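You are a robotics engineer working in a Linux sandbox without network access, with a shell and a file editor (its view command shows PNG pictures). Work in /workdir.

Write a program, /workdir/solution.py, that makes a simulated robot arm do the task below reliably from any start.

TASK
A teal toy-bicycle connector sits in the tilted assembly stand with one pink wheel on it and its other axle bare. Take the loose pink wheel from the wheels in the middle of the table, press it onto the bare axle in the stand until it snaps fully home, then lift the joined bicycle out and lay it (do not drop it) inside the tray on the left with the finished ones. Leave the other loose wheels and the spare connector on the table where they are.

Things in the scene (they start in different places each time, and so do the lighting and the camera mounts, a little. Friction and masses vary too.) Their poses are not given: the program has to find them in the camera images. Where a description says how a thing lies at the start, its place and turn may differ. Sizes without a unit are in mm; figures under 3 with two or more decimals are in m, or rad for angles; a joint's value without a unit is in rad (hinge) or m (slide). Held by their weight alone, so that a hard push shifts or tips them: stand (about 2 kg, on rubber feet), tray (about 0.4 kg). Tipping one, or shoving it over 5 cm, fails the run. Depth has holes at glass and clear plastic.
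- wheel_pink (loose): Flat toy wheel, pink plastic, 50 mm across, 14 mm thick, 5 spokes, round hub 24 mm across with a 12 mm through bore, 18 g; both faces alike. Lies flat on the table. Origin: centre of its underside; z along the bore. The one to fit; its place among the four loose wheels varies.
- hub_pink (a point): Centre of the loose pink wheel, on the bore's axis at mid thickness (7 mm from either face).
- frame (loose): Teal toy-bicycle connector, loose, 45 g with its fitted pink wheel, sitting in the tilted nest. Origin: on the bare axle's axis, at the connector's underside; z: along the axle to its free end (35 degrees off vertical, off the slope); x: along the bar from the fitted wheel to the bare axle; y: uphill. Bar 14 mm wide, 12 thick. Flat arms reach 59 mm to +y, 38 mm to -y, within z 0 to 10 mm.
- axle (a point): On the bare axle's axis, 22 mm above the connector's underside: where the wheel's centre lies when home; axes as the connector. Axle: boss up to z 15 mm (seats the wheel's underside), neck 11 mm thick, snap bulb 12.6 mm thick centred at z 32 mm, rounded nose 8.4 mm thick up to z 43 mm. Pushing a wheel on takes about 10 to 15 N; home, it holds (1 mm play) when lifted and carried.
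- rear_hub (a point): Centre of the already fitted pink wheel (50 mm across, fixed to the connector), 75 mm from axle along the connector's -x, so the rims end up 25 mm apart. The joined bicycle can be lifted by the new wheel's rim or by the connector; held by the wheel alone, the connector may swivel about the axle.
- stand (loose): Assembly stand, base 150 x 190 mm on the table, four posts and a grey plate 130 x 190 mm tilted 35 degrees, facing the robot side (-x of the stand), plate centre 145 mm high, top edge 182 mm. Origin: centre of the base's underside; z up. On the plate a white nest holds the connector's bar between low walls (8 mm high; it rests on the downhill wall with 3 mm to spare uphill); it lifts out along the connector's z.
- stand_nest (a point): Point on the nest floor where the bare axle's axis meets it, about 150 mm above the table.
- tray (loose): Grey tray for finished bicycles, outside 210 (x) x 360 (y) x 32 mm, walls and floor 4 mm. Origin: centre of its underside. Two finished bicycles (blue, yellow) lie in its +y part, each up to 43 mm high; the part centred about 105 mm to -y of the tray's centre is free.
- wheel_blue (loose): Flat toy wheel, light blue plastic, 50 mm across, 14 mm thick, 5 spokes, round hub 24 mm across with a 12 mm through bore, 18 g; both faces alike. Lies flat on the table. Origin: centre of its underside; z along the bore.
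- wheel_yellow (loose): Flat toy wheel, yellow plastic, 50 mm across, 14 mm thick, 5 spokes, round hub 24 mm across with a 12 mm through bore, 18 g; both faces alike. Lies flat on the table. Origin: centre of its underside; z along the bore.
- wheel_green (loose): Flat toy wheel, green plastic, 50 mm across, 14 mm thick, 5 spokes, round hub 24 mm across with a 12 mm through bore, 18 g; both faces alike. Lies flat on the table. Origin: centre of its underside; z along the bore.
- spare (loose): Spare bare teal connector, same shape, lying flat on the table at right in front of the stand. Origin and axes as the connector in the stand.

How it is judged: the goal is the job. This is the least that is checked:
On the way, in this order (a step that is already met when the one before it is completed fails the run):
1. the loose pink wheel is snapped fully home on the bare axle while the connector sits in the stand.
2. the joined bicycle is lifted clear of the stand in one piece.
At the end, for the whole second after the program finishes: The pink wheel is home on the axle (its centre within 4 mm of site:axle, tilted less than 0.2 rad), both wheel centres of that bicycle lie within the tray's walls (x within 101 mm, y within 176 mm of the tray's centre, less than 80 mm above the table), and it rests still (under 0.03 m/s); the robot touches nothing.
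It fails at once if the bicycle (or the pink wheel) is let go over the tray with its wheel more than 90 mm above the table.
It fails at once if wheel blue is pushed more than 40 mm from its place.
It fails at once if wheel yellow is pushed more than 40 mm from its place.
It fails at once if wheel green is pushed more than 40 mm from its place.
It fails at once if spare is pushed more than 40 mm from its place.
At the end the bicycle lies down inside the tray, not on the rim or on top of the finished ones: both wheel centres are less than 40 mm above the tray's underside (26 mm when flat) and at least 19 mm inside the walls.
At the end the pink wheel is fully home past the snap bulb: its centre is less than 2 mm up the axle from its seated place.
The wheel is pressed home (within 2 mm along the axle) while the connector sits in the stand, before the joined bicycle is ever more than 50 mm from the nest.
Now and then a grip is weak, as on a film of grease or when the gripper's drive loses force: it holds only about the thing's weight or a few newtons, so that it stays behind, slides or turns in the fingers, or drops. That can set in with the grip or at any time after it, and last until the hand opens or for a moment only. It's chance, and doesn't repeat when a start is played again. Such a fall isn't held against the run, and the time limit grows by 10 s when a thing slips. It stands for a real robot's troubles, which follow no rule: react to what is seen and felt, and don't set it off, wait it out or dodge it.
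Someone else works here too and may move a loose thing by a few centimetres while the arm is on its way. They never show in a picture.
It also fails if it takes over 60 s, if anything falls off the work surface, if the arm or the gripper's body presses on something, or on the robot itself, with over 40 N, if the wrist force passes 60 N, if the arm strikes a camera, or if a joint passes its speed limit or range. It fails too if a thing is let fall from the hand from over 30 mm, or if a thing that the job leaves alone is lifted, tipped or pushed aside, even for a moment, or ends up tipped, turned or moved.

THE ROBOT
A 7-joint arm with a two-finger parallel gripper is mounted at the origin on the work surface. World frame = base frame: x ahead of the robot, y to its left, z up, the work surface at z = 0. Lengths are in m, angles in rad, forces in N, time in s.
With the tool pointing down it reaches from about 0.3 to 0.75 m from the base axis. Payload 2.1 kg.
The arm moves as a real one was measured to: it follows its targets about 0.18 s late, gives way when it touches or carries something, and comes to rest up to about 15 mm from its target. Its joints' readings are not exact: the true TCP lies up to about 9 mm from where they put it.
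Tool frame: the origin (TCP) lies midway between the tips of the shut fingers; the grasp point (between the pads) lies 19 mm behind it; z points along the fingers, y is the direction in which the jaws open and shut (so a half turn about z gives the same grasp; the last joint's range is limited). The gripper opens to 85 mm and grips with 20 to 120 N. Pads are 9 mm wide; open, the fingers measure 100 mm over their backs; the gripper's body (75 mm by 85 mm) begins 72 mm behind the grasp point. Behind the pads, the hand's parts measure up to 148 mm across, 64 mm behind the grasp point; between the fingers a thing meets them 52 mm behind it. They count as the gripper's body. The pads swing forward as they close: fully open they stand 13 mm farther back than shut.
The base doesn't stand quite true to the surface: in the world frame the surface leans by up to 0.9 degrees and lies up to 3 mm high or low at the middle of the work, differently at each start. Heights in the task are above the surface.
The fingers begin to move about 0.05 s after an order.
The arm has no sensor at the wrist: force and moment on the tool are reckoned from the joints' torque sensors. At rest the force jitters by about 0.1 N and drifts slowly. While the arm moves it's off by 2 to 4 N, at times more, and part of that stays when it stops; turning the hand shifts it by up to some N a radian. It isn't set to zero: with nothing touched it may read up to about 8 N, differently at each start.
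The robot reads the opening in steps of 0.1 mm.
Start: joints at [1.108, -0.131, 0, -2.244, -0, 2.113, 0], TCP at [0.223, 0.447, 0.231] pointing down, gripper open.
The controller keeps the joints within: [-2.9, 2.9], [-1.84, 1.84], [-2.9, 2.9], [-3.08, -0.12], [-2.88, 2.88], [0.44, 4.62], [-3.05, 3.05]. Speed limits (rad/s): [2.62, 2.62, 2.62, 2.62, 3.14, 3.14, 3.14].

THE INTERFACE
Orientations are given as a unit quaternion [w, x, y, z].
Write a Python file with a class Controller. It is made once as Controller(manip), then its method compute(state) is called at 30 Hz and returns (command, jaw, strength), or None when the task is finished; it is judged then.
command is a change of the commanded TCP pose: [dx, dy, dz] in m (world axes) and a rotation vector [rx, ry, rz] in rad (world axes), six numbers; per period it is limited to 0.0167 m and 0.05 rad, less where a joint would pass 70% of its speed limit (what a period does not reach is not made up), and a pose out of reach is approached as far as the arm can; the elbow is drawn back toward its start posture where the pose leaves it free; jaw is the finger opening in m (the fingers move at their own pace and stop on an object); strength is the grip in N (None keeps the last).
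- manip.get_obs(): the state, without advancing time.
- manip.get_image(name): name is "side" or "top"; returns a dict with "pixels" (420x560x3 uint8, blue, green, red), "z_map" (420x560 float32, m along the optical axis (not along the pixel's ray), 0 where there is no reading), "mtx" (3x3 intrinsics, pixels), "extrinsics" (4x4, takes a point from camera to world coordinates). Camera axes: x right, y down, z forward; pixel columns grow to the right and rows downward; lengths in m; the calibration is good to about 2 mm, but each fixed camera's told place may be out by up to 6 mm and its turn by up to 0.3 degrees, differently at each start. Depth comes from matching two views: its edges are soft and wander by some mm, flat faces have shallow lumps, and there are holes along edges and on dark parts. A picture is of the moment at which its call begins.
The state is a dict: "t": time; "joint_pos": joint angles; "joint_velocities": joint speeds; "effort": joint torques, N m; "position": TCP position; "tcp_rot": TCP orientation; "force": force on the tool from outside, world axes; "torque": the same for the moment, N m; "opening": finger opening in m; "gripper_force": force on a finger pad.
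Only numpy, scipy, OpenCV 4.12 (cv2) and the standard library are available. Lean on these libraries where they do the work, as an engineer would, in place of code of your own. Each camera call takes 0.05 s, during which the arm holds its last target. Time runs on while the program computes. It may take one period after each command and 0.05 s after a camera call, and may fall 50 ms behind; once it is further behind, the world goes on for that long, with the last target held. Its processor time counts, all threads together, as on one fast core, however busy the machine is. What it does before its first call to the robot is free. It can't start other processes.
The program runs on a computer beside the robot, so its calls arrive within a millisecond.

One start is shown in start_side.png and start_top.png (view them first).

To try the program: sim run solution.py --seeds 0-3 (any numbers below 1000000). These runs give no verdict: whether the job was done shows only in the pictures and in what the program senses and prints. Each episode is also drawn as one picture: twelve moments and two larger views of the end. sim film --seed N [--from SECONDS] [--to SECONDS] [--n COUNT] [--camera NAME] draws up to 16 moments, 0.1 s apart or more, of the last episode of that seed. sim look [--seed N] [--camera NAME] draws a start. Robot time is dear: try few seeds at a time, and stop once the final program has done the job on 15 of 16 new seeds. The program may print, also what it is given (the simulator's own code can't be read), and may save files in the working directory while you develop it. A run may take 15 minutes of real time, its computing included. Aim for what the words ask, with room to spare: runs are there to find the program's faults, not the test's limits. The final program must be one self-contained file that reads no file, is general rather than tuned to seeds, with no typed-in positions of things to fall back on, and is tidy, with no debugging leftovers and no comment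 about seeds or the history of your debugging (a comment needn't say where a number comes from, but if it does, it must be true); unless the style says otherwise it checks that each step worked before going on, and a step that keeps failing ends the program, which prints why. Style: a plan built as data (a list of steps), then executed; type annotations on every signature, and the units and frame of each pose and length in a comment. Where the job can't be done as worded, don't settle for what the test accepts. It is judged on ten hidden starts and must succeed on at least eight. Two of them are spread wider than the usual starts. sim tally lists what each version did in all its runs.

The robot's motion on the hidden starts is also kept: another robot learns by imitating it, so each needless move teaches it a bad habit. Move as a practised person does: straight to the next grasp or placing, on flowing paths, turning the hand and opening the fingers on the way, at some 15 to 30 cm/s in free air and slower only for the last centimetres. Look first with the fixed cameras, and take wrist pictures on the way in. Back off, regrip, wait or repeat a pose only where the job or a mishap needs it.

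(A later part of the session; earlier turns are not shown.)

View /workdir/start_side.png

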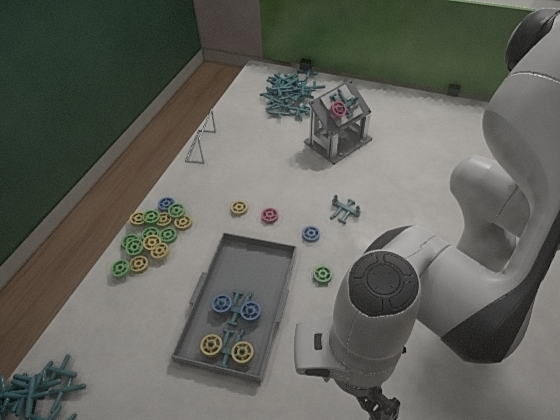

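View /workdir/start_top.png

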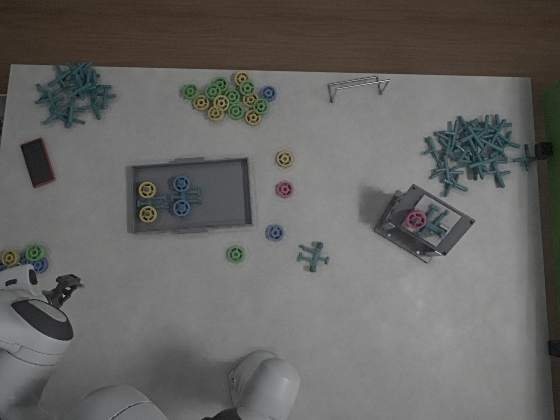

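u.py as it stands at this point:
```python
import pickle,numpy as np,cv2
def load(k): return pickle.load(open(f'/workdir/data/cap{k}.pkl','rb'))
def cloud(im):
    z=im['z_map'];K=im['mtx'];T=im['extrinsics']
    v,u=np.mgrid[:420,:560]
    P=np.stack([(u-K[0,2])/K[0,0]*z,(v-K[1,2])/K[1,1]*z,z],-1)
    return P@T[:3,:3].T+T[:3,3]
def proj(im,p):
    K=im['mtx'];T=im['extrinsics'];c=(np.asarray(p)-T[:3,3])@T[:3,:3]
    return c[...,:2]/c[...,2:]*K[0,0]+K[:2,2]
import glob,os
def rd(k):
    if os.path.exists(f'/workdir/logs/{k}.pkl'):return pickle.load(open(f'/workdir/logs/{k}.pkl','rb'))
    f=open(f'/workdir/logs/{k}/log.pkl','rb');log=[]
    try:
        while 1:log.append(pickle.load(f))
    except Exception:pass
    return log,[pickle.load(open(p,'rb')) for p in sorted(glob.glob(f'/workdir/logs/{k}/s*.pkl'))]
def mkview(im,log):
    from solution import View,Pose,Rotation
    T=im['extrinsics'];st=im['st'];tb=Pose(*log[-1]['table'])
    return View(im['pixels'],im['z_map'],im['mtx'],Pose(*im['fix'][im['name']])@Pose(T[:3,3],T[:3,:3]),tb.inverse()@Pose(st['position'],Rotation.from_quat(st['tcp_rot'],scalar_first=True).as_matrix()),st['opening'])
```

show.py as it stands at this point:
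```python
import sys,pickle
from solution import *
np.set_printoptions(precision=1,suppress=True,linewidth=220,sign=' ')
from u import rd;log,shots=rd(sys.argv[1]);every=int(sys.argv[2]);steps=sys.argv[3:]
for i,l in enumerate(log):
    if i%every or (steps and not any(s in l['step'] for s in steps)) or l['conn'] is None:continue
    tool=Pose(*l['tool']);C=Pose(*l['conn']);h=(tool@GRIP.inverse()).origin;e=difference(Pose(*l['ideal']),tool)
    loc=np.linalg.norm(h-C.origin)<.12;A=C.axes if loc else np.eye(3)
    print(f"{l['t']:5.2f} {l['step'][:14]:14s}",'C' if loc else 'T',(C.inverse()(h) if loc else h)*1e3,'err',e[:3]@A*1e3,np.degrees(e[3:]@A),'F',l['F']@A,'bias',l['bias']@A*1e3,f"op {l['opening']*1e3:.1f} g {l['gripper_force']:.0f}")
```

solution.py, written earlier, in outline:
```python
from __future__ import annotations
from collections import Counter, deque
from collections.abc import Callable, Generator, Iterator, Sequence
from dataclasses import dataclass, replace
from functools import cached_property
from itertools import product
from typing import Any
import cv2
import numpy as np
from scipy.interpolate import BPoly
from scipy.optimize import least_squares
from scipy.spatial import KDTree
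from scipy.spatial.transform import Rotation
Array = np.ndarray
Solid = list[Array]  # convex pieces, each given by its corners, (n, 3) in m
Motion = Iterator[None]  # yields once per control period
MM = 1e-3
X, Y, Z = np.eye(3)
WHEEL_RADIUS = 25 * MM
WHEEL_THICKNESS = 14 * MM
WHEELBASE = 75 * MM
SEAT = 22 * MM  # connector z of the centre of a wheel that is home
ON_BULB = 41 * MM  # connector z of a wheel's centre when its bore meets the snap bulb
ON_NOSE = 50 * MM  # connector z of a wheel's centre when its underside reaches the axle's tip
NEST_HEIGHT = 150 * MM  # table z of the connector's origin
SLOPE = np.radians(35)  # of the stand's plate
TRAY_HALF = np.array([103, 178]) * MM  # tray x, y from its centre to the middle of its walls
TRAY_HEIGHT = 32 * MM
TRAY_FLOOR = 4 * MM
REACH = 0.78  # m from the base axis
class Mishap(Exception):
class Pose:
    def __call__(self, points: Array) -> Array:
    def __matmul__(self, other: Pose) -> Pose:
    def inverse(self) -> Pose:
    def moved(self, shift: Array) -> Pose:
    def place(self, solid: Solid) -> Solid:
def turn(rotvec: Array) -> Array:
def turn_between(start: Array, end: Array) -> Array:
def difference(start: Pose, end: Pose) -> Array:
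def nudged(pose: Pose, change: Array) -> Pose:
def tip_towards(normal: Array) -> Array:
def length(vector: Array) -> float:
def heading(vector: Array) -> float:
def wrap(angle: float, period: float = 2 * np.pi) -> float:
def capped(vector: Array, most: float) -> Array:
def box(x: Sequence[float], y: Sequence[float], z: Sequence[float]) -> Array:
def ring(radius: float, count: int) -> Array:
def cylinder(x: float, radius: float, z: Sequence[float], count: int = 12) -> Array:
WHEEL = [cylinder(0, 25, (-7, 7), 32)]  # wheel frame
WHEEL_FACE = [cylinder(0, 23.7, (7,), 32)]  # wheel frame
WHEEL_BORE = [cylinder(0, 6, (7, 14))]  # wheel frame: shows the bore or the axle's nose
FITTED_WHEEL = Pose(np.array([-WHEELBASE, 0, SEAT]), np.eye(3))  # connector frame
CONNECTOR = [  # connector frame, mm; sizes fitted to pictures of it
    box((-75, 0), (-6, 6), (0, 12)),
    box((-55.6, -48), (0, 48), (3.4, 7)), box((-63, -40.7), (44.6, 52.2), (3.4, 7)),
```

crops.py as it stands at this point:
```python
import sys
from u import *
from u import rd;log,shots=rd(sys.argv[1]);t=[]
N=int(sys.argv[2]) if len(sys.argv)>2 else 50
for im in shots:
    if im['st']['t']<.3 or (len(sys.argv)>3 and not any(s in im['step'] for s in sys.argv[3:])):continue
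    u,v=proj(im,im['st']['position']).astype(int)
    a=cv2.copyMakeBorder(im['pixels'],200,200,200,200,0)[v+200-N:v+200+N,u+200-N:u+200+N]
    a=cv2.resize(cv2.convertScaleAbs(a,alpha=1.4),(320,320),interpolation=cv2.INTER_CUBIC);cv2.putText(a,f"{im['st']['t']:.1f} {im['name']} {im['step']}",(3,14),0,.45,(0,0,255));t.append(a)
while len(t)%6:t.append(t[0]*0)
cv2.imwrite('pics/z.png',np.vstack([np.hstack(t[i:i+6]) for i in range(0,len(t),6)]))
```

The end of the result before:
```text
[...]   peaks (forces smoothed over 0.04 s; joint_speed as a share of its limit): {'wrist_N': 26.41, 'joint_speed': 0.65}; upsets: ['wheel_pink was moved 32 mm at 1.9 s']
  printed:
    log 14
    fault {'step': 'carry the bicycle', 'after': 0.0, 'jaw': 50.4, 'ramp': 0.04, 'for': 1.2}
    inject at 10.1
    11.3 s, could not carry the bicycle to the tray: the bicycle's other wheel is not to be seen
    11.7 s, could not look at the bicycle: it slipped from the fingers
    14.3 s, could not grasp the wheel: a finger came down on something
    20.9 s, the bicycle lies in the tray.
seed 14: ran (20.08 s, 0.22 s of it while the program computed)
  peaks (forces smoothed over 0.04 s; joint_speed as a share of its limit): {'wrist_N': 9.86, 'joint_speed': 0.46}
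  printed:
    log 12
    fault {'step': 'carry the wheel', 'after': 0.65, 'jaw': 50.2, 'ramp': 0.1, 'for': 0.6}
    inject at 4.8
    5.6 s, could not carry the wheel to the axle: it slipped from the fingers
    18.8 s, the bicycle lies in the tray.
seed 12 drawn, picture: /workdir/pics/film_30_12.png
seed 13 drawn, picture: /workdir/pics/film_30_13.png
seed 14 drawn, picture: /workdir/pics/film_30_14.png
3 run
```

```bash
cd /workdir && export OPENBLAS_NUM_THREADS=1 && cat > crops2.py <<'E'
import sys
from u import *
from solution import *
log,shots=rd(sys.argv[1]);t=[];t0=float(sys.argv[2]);N=int(sys.argv[3]) if len(sys.argv)>3 else 50
for im in shots:
    if im['st']['t']<t0:continue
    vw=mkview(im,log);u,v=(np.mean([b.pixel for b in vw.blobs[:2]],0) if vw.blobs else vw.project(vw.tool.origin)).astype(int)
    a=cv2.copyMakeBorder(im['pixels'],200,200,200,200,0)[v+200-N:v+200+N,u+200-N:u+200+N]
    a=cv2.resize(cv2.convertScaleAbs(a,alpha=1.4),(280,280),interpolation=cv2.INTER_CUBIC);cv2.putText(a,f"{im['st']['t']:.1f} {im['name']} {im['step']}",(3,14),0,.45,(0,0,255));cv2.putText(a,' '.join(f'{b.share:.2f}/{b.centre[2]*1e3:.0f}' for b in vw.blobs),(3,274),0,.45,(0,0,255));t.append(a)
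while len(t)%6:t.append(t[0]*0)
cv2.imwrite(f'pics/z{sys.argv[1]}.png',np.vstack([np.hstack(t[i:i+6]) for i in range(0,len(t),6)]))
E
python3 crops2.py 13 9; python3 crops2.py 14 9.5; sim tally | tail -4
```

View /workdir/pics/z13.png

View /workdir/pics/z14.png

```text
version 7, dev.py: 2 runs, on seeds 4-5; peak wrist force 21 N, highest fall 2 mm, largest shift of a thing to be left alone 0 mm
version 8, dev.py: 6 runs, on seeds 6-11; peak wrist force 19 N, highest fall 155 mm, largest shift of a thing to be left alone 8 mm
version 9, dev.py: 3 runs, on seeds 12-14; peak wrist force 26 N, highest fall 164 mm, largest shift of a thing to be left alone 18 mm
The program as it stands hasn't run.
```

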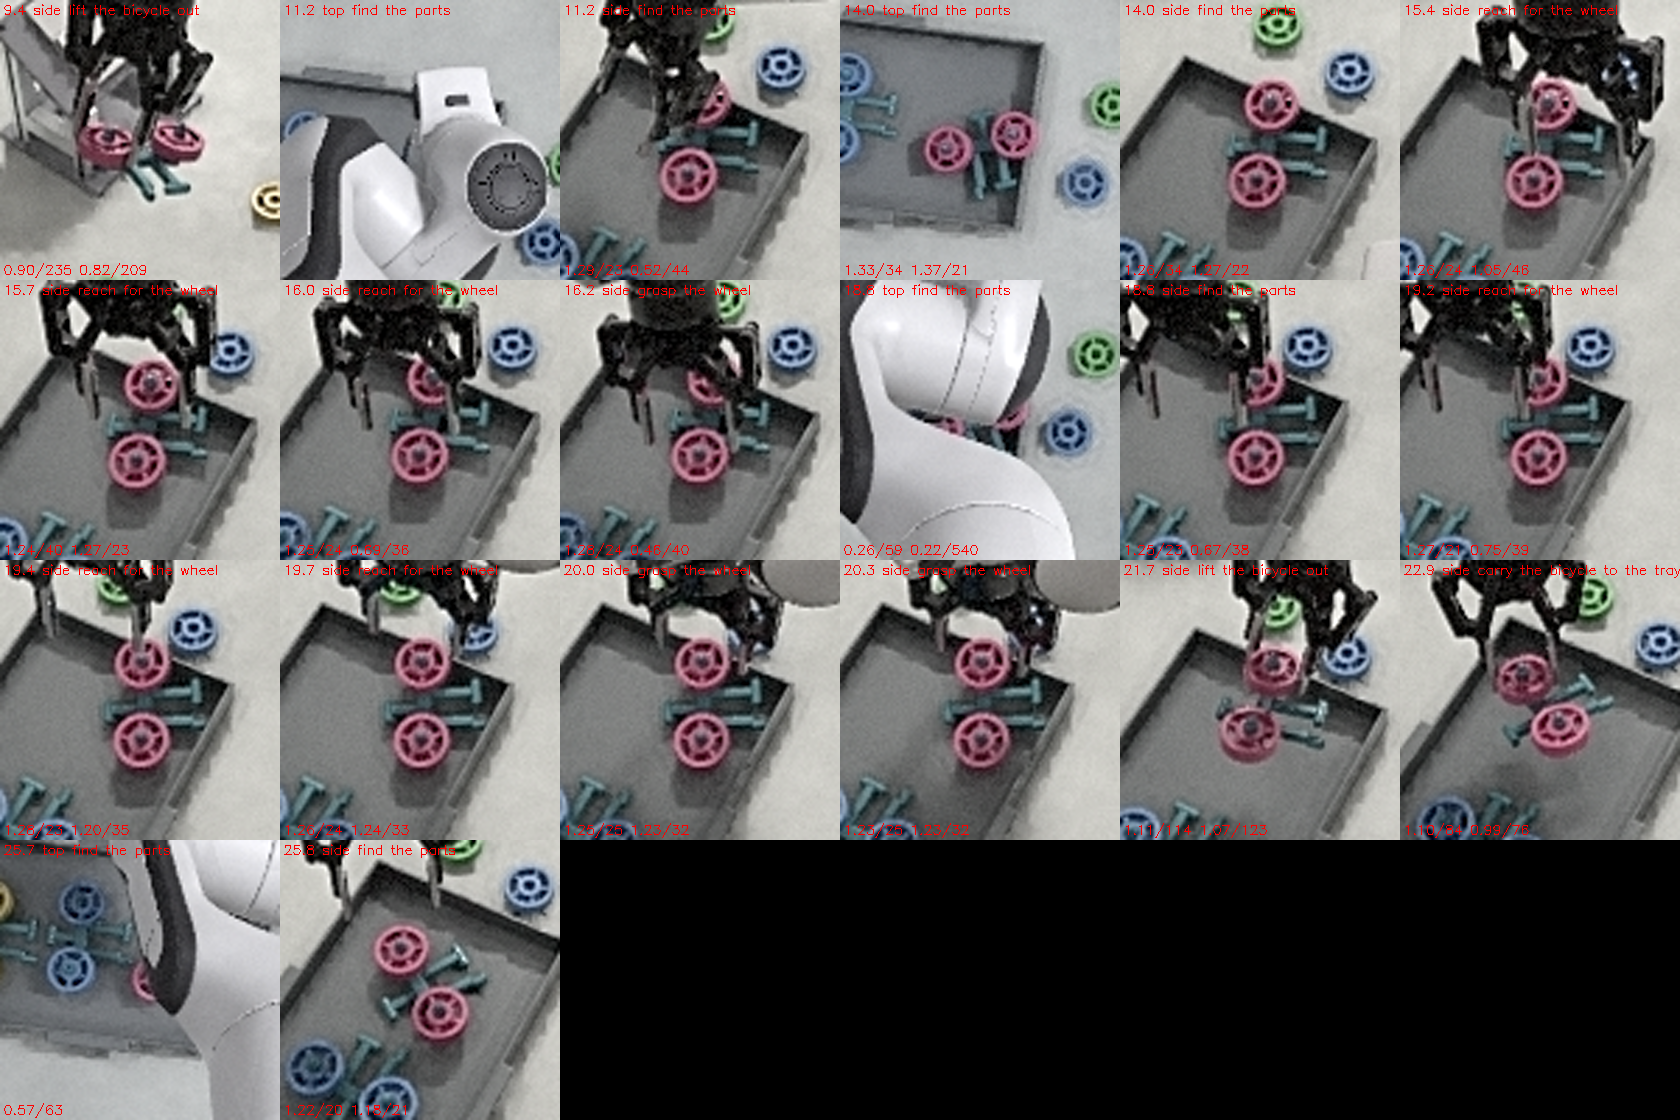

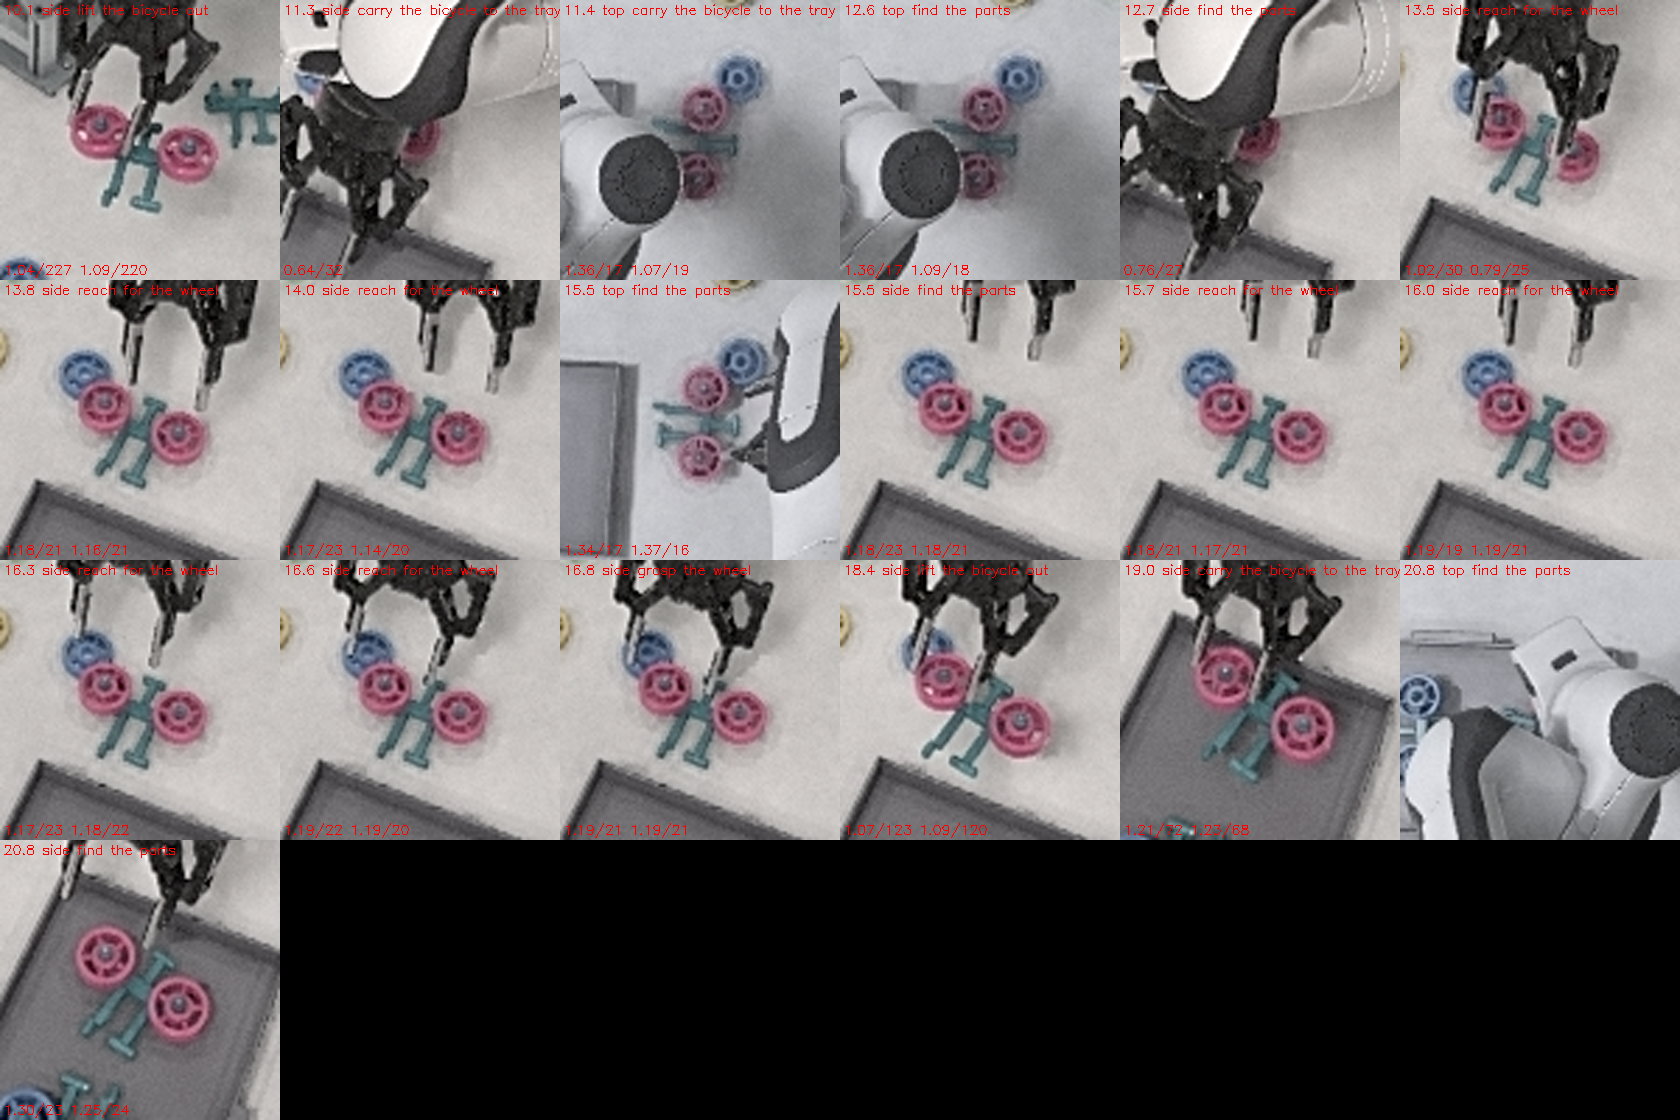

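```bash
cd /workdir && export OPENBLAS_NUM_THREADS=1 && cat > t12.py <<'E'
import sys
from u import *
from solution import *
np.set_printoptions(precision=2,suppress=True,linewidth=200)
for k in sys.argv[1:]:
    log,shots=rd(k);last=None
    for l in log:
        if l['wheel'] is not None and l['t']>4 and (last is None or length(l['wheel'][0]-last)>1e-5):
            last=l['wheel'][0];print(k,f"{l['t']:.1f}",l['step'],last*1e3,l['wheel'][1][:,2],round(np.degrees(heading(l['wheel'][1][:,0]))),'bias',l['bias']*1e3)
E
python3 t12.py 11 12 13 14;  python3 show.py 13 3 | awk '$1>16.2 && $1<17.3' | cut -c1-175; python3 show.py 13 4 | awk '$1>22 && $1<25' | cut -c1-175
```

```text
11 4.0 grasp the wheel [448.03 -92.47   7.  ] [0. 0. 1.] 68 bias [ 7.01  5.62 -1.16]
11 11.0 find the parts [402.07  25.45  27.35] [-0.08 -0.03  1.  ] 0 bias [5.17 6.86 1.54]
11 11.5 reach for the wheel [402.56  24.87  27.37] [-0.08 -0.03  1.  ] 124 bias [3.91 6.47 0.67]
11 11.8 reach for the wheel [402.83  24.87  27.39] [-0.08 -0.03  1.  ] 124 bias [3.69 8.05 1.17]
11 12.1 reach for the wheel [402.86  24.78  27.39] [-0.08 -0.03  1.  ] 124 bias [4.02 7.57 0.52]
11 12.4 reach for the wheel [402.97  24.82  27.4 ] [-0.08 -0.03  1.  ] 124 bias [4.21 8.64 1.25]
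11 12.6 grasp the wheel [403.    24.78  27.4 ] [-0.08 -0.03  1.  ] 124 bias [4.57 8.24 1.02]
11 12.9 grasp the wheel [402.91  24.83  27.4 ] [-0.08 -0.03  1.  ] 124 bias [4.39 8.77 0.95]
11 17.7 find the parts [333.13 161.62  25.48] [0.05 0.09 0.99] 0 bias [2.84 7.83 1.38]
12 4.0 grasp the wheel [654.14  57.78   7.  ] [0. 0. 1.] 80 bias [0.4  9.81 4.31]
12 6.4 find the parts [647.63   6.75   7.  ] [0. 0. 1.] 0 bias [0.4  9.81 4.31]
12 7.6 reach for the wheel [646.48   7.2    7.  ] [0. 0. 1.] 76 bias [ 0.66 10.16  5.12]
12 7.9 reach for the wheel [646.41   7.31   7.  ] [0. 0. 1.] 76 bias [1.45 9.   5.1 ]
12 8.2 reach for the wheel [647.02   7.63   7.  ] [0. 0. 1.] 76 bias [1.38 8.64 4.78]
12 8.4 grasp the wheel [645.75  10.05   7.  ] [0. 0. 1.] 76 bias [1.14 8.98 5.58]
12 18.6 find the parts [337.72 162.8   23.79] [0.07 0.2  0.98] 0 bias [-1.22  6.06  4.12]
13 4.0 grasp the wheel [490.51 -38.7    7.  ] [0. 0. 1.] 71 bias [2.3  7.42 6.45]
13 14.0 find the parts [495.02 231.91  35.77] [0.14 0.08 0.99] 0 bias [1.27 7.59 5.75]
13 15.4 reach for the wheel [493.66 232.41  35.92] [0.14 0.08 0.99] 100 bias [-1.72  6.7   6.34]
13 15.7 reach for the wheel [493.61 232.09  35.95] [0.14 0.08 0.99] 100 bias [-1.24  7.51  6.53]
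13 16.0 reach for the wheel [493.75 232.28  35.92] [0.14 0.08 0.99] 100 bias [-1.11  8.32  6.13]
13 16.2 grasp the wheel [493.55 232.23  35.95] [0.14 0.08 0.99] 100 bias [-1.09  7.89  5.49]
13 18.8 find the parts [489.49 146.86  38.76] [-0.05  0.4   0.92] 1 bias [-1.09  7.89  5.49]
13 19.2 reach for the wheel [489.31 146.86  38.74] [-0.05  0.4   0.92] 91 bias [-1.33  8.97  3.16]
13 19.4 reach for the wheel [488.29 147.81  38.27] [-0.05  0.4   0.92] 91 bias [-1.27  8.41  5.12]
13 19.7 reach for the wheel [487.95 148.24  38.07] [-0.05  0.4   0.92] 91 bias [-2.12  9.61  7.48]
13 20.0 grasp the wheel [487.95 148.23  38.07] [-0.05  0.4   0.92] 91 bias [-3.99 13.3  14.61]
13 20.3 grasp the wheel [487.93 148.36  38.01] [-0.05  0.4   0.92] 91 bias [-3.99 13.3  14.61]
13 25.7 find the parts [548.14 191.75  19.6 ] [ 0.07 -0.03  1.  ] 0 bias [-1.13  9.08  6.38]
14 4.0 grasp the wheel [471.51 -45.89   7.  ] [0. 0. 1.] 69 bias [0.73 6.66 9.92]
14 12.6 find the parts [332.47 110.45  -2.16] [ 0.38 -0.28  0.88] 3 bias [-2.36  6.04 11.69]
14 13.5 reach for the wheel [339.42  93.63 -10.42] [ 0.38 -0.28  0.88] 69 bias [-0.56  5.64 11.29]
14 13.8 reach for the wheel [339.54  92.02 -10.97] [ 0.38 -0.28  0.88] 69 bias [0.82 5.21 9.79]
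14 14.0 reach for the wheel [339.33  92.65 -10.69] [ 0.38 -0.28  0.88] 69 bias [1.92 5.38 9.49]
14 15.5 find the parts [414.64 106.73  24.82] [-0.05  0.03  1.  ] 0 bias [1.92 5.38 9.49]
14 15.7 reach for the wheel [414.06 106.66  24.79] [-0.05  0.03  1.  ] 89 bias [ 1.83  6.5  10.09]
14 16.0 reach for the wheel [413.96 106.73  24.78] [-0.05  0.03  1.  ] 89 bias [ 1.37  7.27 11.18]
14 16.3 reach for the wheel [413.89 106.8   24.78] [-0.05  0.03  1.  ] 89 bias [ 0.9   6.57 10.55]
14 16.6 reach for the wheel [413.98 106.8   24.78] [-0.05  0.03  1.  ] 89 bias [ 0.03  6.37 10.34]
14 16.8 grasp the wheel [414.03 106.74  24.79] [-0.05  0.03  1.  ] 89 bias [-0.13  6.11 10.08]
14 20.8 find the parts [382.38 262.33  23.11] [-0.14  0.12  0.98] 0 bias [-2.17  5.4  10.67]
16.31 grasp the whee T [ 499.4  234.3   55. ] err [ 2.6  0.7 -2.8] [ 0.1 -0.2  0.9] F [ 1.9  1.7  0.7] bias [-1.1  7.9  5.5] op 70.0 g 0
16.41 grasp the whee T [ 499.2  233.8   52. ] err [ 3.2  0.5 -0.8] [ 0.1 -0.1  0.8] F [ 1.8  2.   1.1] bias [-1.1  7.9  5.5] op 70.0 g 0
16.51 grasp the whee T [ 497.7  233.8   48.4] err [ 2.5  0.7  0.9] [ 0.1 -0.2  0.5] F [ 1.2  2.4  1.1] bias [-1.1  7.9  5.5] op 70.0 g 0
16.61 grasp the whee T [ 495.9  233.9   43.4] err [ 1.3  1.1  0.1] [ 0.1 -0.1  0.4] F [ 0.9  2.4 -0. ] bias [-1.1  7.9  5.5] op 70.0 g 0
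16.71 grasp the whee T [ 495.   232.9   39.1] err [ 0.8  0.4 -1.2] [-0.  -0.   0.2] F [ 1.1  1.9  0.7] bias [-1.1  7.9  5.5] op 70.0 g 0
16.81 grasp the whee T [ 494.8  232.8   37.1] err [ 1.   0.4 -1. ] [ 0.  -0.   0.1] F [ 1.7  2.5  0.8] bias [-1.1  7.9  5.5] op 70.0 g 0
16.91 grasp the whee T [ 494.7  233.3   36.4] err [ 1.   1.  -0.3] [ 0.2 -0.  -0. ] F [ 1.6  2.4  0.9] bias [-1.1  7.9  5.5] op 59.1 g 0
17.01 grasp the whee T [ 494.7  233.3   36. ] err [ 1.1  1.1 -0.2] [ 0.2 -0.1 -0. ] F [ 1.6  2.3  0.9] bias [-1.1  7.9  5.5] op 44.1 g 0
17.11 grasp the whee T [ 495.2  233.4   36.2] err [ 1.6  1.2  0.2] [ 0.3 -0.2  0.1] F [ 5.   5.1  2.3] bias [-1.1  7.9  5.5] op 29.6 g 5
17.21 grasp the whee T [ 495.7  234.2   38.2] err [ 2.1  2.   2.3] [ 0.4 -0.3  0.2] F [ 2.   3.4 -0.1] bias [-1.1  7.9  5.5] op 22.3 g 84
22.12 carry the bicy T [ 507.9  211.7  137.1] err [-6.2  5.1  9.8] [ 0.1 -0.4 -0.8] F [ 1.3  4.  -0. ] bias [-1.9  9.1 10.1] op 45.3 g 82
22.26 carry the bicy T [ 517.8  209.   128.3] err [-5.2  3.4  7.2] [-0.1 -0.2 -1. ] F [-0.1  3.7 -1.1] bias [-1.9  9.1 10.1] op 45.3 g 82
22.39 carry the bicy T [ 527.4  202.8  115.4] err [-3.1  0.   2.6] [-0.2  0.  -1. ] F [ 0.8  3.2 -1.4] bias [-1.9  9.1 10.1] op 45.3 g 82
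22.52 carry the bicy T [ 535.   199.   104.1] err [-1.5 -0.6  0.6] [-0.2  0.1 -0.8] F [ 1.9 -0.5 -2.1] bias [-1.9  9.1 10.1] op 45.3 g 82
22.66 carry the bicy T [ 541.1  196.1   93.6] err [-0.1 -0.6  0.2] [-0.3 -0.  -0.4] F [ 1.9  1.3 -2.5] bias [-1.9  9.1 10.1] op 45.3 g 82
22.79 carry the bicy T [ 545.9  193.5   82.3] err [ 1.4 -0.8 -0.4] [-0.2 -0.   0.1] F [ 0.5  1.8 -0.1] bias [-1.9  9.1 10.1] op 45.3 g 82
22.93 lay the bicycl T [ 550.   192.3   66.4] err [ 2.7 -0.3 -1.5] [-0.1 -0.   0.4] F [ 0.4  2.  -0.8] bias [-1.1  9.1  6.4] op 45.3 g 82
23.11 lay the bicycl T [ 549.8  192.    53.8] err [ 2.1  0.2 -4.1] [ 0.2  0.2  0.6] F [-0.7  1.2 -1.4] bias [-1.1  9.1  6.4] op 45.3 g 82
23.24 lay the bicycl T [ 551.3  192.7   50.6] err [ 3.6  1.   1.1] [ 0.2 -0.1  0.4] F [ 0.2  1.4 -0.6] bias [-1.1  9.1  6.4] op 45.3 g 82
23.38 lay the bicycl T [ 550.   192.5   42.5] err [ 2.4  0.8  1.3] [ 0.1 -0.1  0.4] F [-0.2  1.5  0.2] bias [-1.1  9.1  6.4] op 45.3 g 82
23.51 lay the bicycl T [ 548.9  191.9   33.1] err [ 1.3  0.2 -1.9] [ 0.1  0.   0.3] F [ 1.1  1.2 -1.3] bias [-1.1  9.1  6.4] op 45.3 g 82
23.64 lay the bicycl T [ 548.8  192.    28.2] err [ 1.2  0.2 -2.8] [-0.   0.   0.1] F [ 1.   2.4 -1.9] bias [-1.1  9.1  6.4] op 45.3 g 82
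23.77 lay the bicycl T [ 548.8  192.3   26. ] err [ 1.2  0.6 -2.3] [ 0.  0.  0.] F [ 2.2  2.7 -2.1] bias [-1.1  9.1  6.4] op 45.3 g 82
23.91 lay the bicycl T [ 548.8  192.2   24.7] err [ 1.3  0.5 -1.2] [ 0.1 -0.   0. ] F [ 2.3  2.9 -1.9] bias [-1.1  9.1  6.4] op 45.3 g 82
24.04 lay the bicycl T [ 548.5  192.    23.1] err [ 1.   0.3 -0.5] [ 0.1  0.  -0. ] F [ 2.3  2.6 -2.4] bias [-1.1  9.1  6.4] op 45.3 g 82
24.18 lay the bicycl T [ 548.5  192.4   21. ] err [ 1.   0.7 -0.2] [ 0.1 -0.  -0.1] F [ 2.3  3.1 -2.6] bias [-1.1  9.1  6.4] op 45.3 g 82
24.31 lay the bicycl T [ 548.1  192.    18.7] err [ 0.6  0.3 -0.2] [ 0.  0. -0.] F [ 1.7  3.   1.7] bias [-1.1  9.1  6.4] op 45.3 g 82
24.44 lay the bicycl T [ 548.2  192.1   18.8] err [ 0.7  0.4  2.3] [ 0.1  0.  -0.1] F [ 1.9  3.1  0.7] bias [-1.1  9.1  6.4] op 45.3 g 82
24.57 lay the bicycl T [ 548.2  192.1   18.7] err [ 0.7  0.4  4.5] [ 0.1 -0.   0. ] F [ 1.6  2.7  2. ] bias [-1.1  9.1  6.4] op 45.3 g 82
24.71 let go         T [ 548.2  192.1   18.6] err [ 0. -0. -0.] [ 0.2 -0.   0. ] F [ 1.5  2.5  3.7] bias [-1.1  9.1  6.4] op 45.3 g 82
24.84 let go         T [ 548.   191.5   17.9] err [-0.2 -0.7 -0.7] [ 0.  -0.1  0.2] F [ 2.2  3.1 -0.5] bias [-1.1  9.1  6.4] op 61.3 g 0
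24.98 let go         T [ 547.8  192.4   18.1] err [-0.4  0.2 -0.7] [ 0.1 -0.1  0.3] F [ 2.2  3.5 -1.7] bias [-1.1  9.1  6.4] op 70.0 g 0
```

```bash
cd /workdir && export OPENBLAS_NUM_THREADS=1 && cat > t13.py <<'E'
import sys
from u import *
from solution import *
np.set_printoptions(precision=1,suppress=True,linewidth=200)
for k in sys.argv[1:]:
    log,shots=rd(k);first={im['name']:mkview(im,log) for im in shots[2:4]};out=[]
    for im in shots[4:]:
        if not any(s in im['step'] for s in('reach','grasp','lift','carry the bi')):continue
        v=mkview(im,log);tool=v.tool.moved(im['bias']);a=hand_shift(v,tool,first[im['name']])
        if a is None:out.append(f"{im['st']['t']:.1f}:none");continue
        tool=tool.moved(a);r=hand_range(v,tool);s=tool(PALM.mean(0))-v.camera.origin;s/=length(s)
        out.append(f"{im['st']['t']:.1f}:{length(a)*1e3:.0f}/f{-s@tool.axes[:,0]:.2f}/"+('-' if r is None else f'{r@s*1e3:+.0f}'))
    print(k,' '.join(out))
E
python3 t13.py 4 5 6 7 8 9 10 11 12 13 14
```

```text
4 2.2:2/f0.81/-4 2.5:3/f0.82/-1 2.7:1/f0.81/-6 3.0:0/f0.80/+1 10.3:3/f0.84/+1 11.6:4/f0.68/-4
5 2.4:5/f0.76/-0 2.7:2/f0.76/-2 2.9:0/f0.76/-2 3.2:0/f0.76/+0 10.4:2/f0.83/+4 11.5:5/f0.59/-1
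6 2.6:3/f0.76/-1 2.9:1/f0.75/-1 3.1:0/f0.75/+4 3.4:0/f0.76/-3 3.7:0/f0.75/+1 6.4:2/f0.85/+2 6.7:1/f0.85/-3 7.0:1/f0.87/+0 7.3:0/f0.88/+0 9.7:0/f0.89/-1 10.0:1/f0.88/-1 10.2:0/f0.88/-0 17.4:1/f0.83/-1 18.6:4/f0.72/-2
7 2.6:3/f0.65/-3 2.9:1/f0.64/-2 3.2:0/f0.64/-2 3.5:0/f0.65/-3 3.8:0/f0.65/+3 10.7:3/f0.96/+2 10.9:0/f0.95/-1 11.2:0/f0.95/-0 14.4:3/f0.82/-5 15.7:3/f0.65/-5
8 2.1:1/f0.84/-2 2.3:1/f0.86/-0 2.6:1/f0.85/-1 2.9:1/f0.84/-1 10.1:3/f0.95/+4 10.4:1/f0.97/+3 10.7:1/f0.96/+3 11.0:0/f0.95/+1 13.3:3/f0.85/-2 14.3:4/f0.66/-0
9 2.0:0/f0.85/-4 2.3:1/f0.87/-1 2.5:1/f0.85/-1 2.8:0/f0.84/-1 3.1:0/f0.84/-2 6.2:0/f0.85/+4 6.5:0/f0.84/-1 6.8:1/f0.84/-2 14.3:2/f0.82/-5 15.6:4/f0.67/-6
10 2.0:1/f0.79/-5 2.2:1/f0.81/-3 2.5:1/f0.80/-1 2.8:none 11.4:none 12.7:3/f0.71/-5
11 2.5:7/f0.80/-3 2.8:3/f0.80/-0 3.0:2/f0.83/-1 3.3:1/f0.84/-1 3.6:0/f0.84/+1 9.7:1/f0.88/+1 11.5:2/f0.88/+2 11.8:1/f0.93/-3 12.1:0/f0.93/+2 12.4:1/f0.89/-2 12.6:0/f0.87/+1 12.9:1/f0.87/-1 15.1:2/f0.86/+2 16.0:2/f0.89/-2
12 2.5:6/f0.78/-11 2.7:2/f0.79/-5 3.0:1/f0.78/-2 3.3:0/f0.78/+0 7.6:1/f0.83/-1 7.9:1/f0.78/+2 8.2:0/f0.76/+1 8.4:0/f0.76/-2 15.6:3/f0.88/-5 16.8:4/f0.77/+3
13 2.3:3/f0.83/-10 2.6:2/f0.83/-5 2.9:1/f0.82/-1 3.1:0/f0.82/-1 3.4:0/f0.82/-2 9.4:2/f0.82/+7 15.4:4/f0.74/-2 15.7:1/f0.81/-1 16.0:1/f0.81/-0 16.2:0/f0.80/+1 19.2:3/f0.80/+3 19.4:2/f0.74/-3 19.7:0/f0.60/-6 20.0:1/f0.58/-16 20.3:none 21.7:1/f0.77/+13 22.9:2/f0.90/+7
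14 2.2:3/f0.83/-9 2.5:1/f0.84/-10 2.8:1/f0.82/-1 3.1:0/f0.82/-1 3.4:0/f0.82/-1 10.1:2/f0.89/+6 11.3:4/f0.76/-1 11.4:none 13.5:2/f0.81/+2 13.8:2/f0.80/+3 14.0:1/f0.78/+1 15.7:1/f0.75/-2 16.0:0/f0.79/-3 16.3:1/f0.87/+2 16.6:1/f0.87/+0 16.8:0/f0.87/+1 18.4:1/f0.85/+1 19.0:2/f0.79/-2
```

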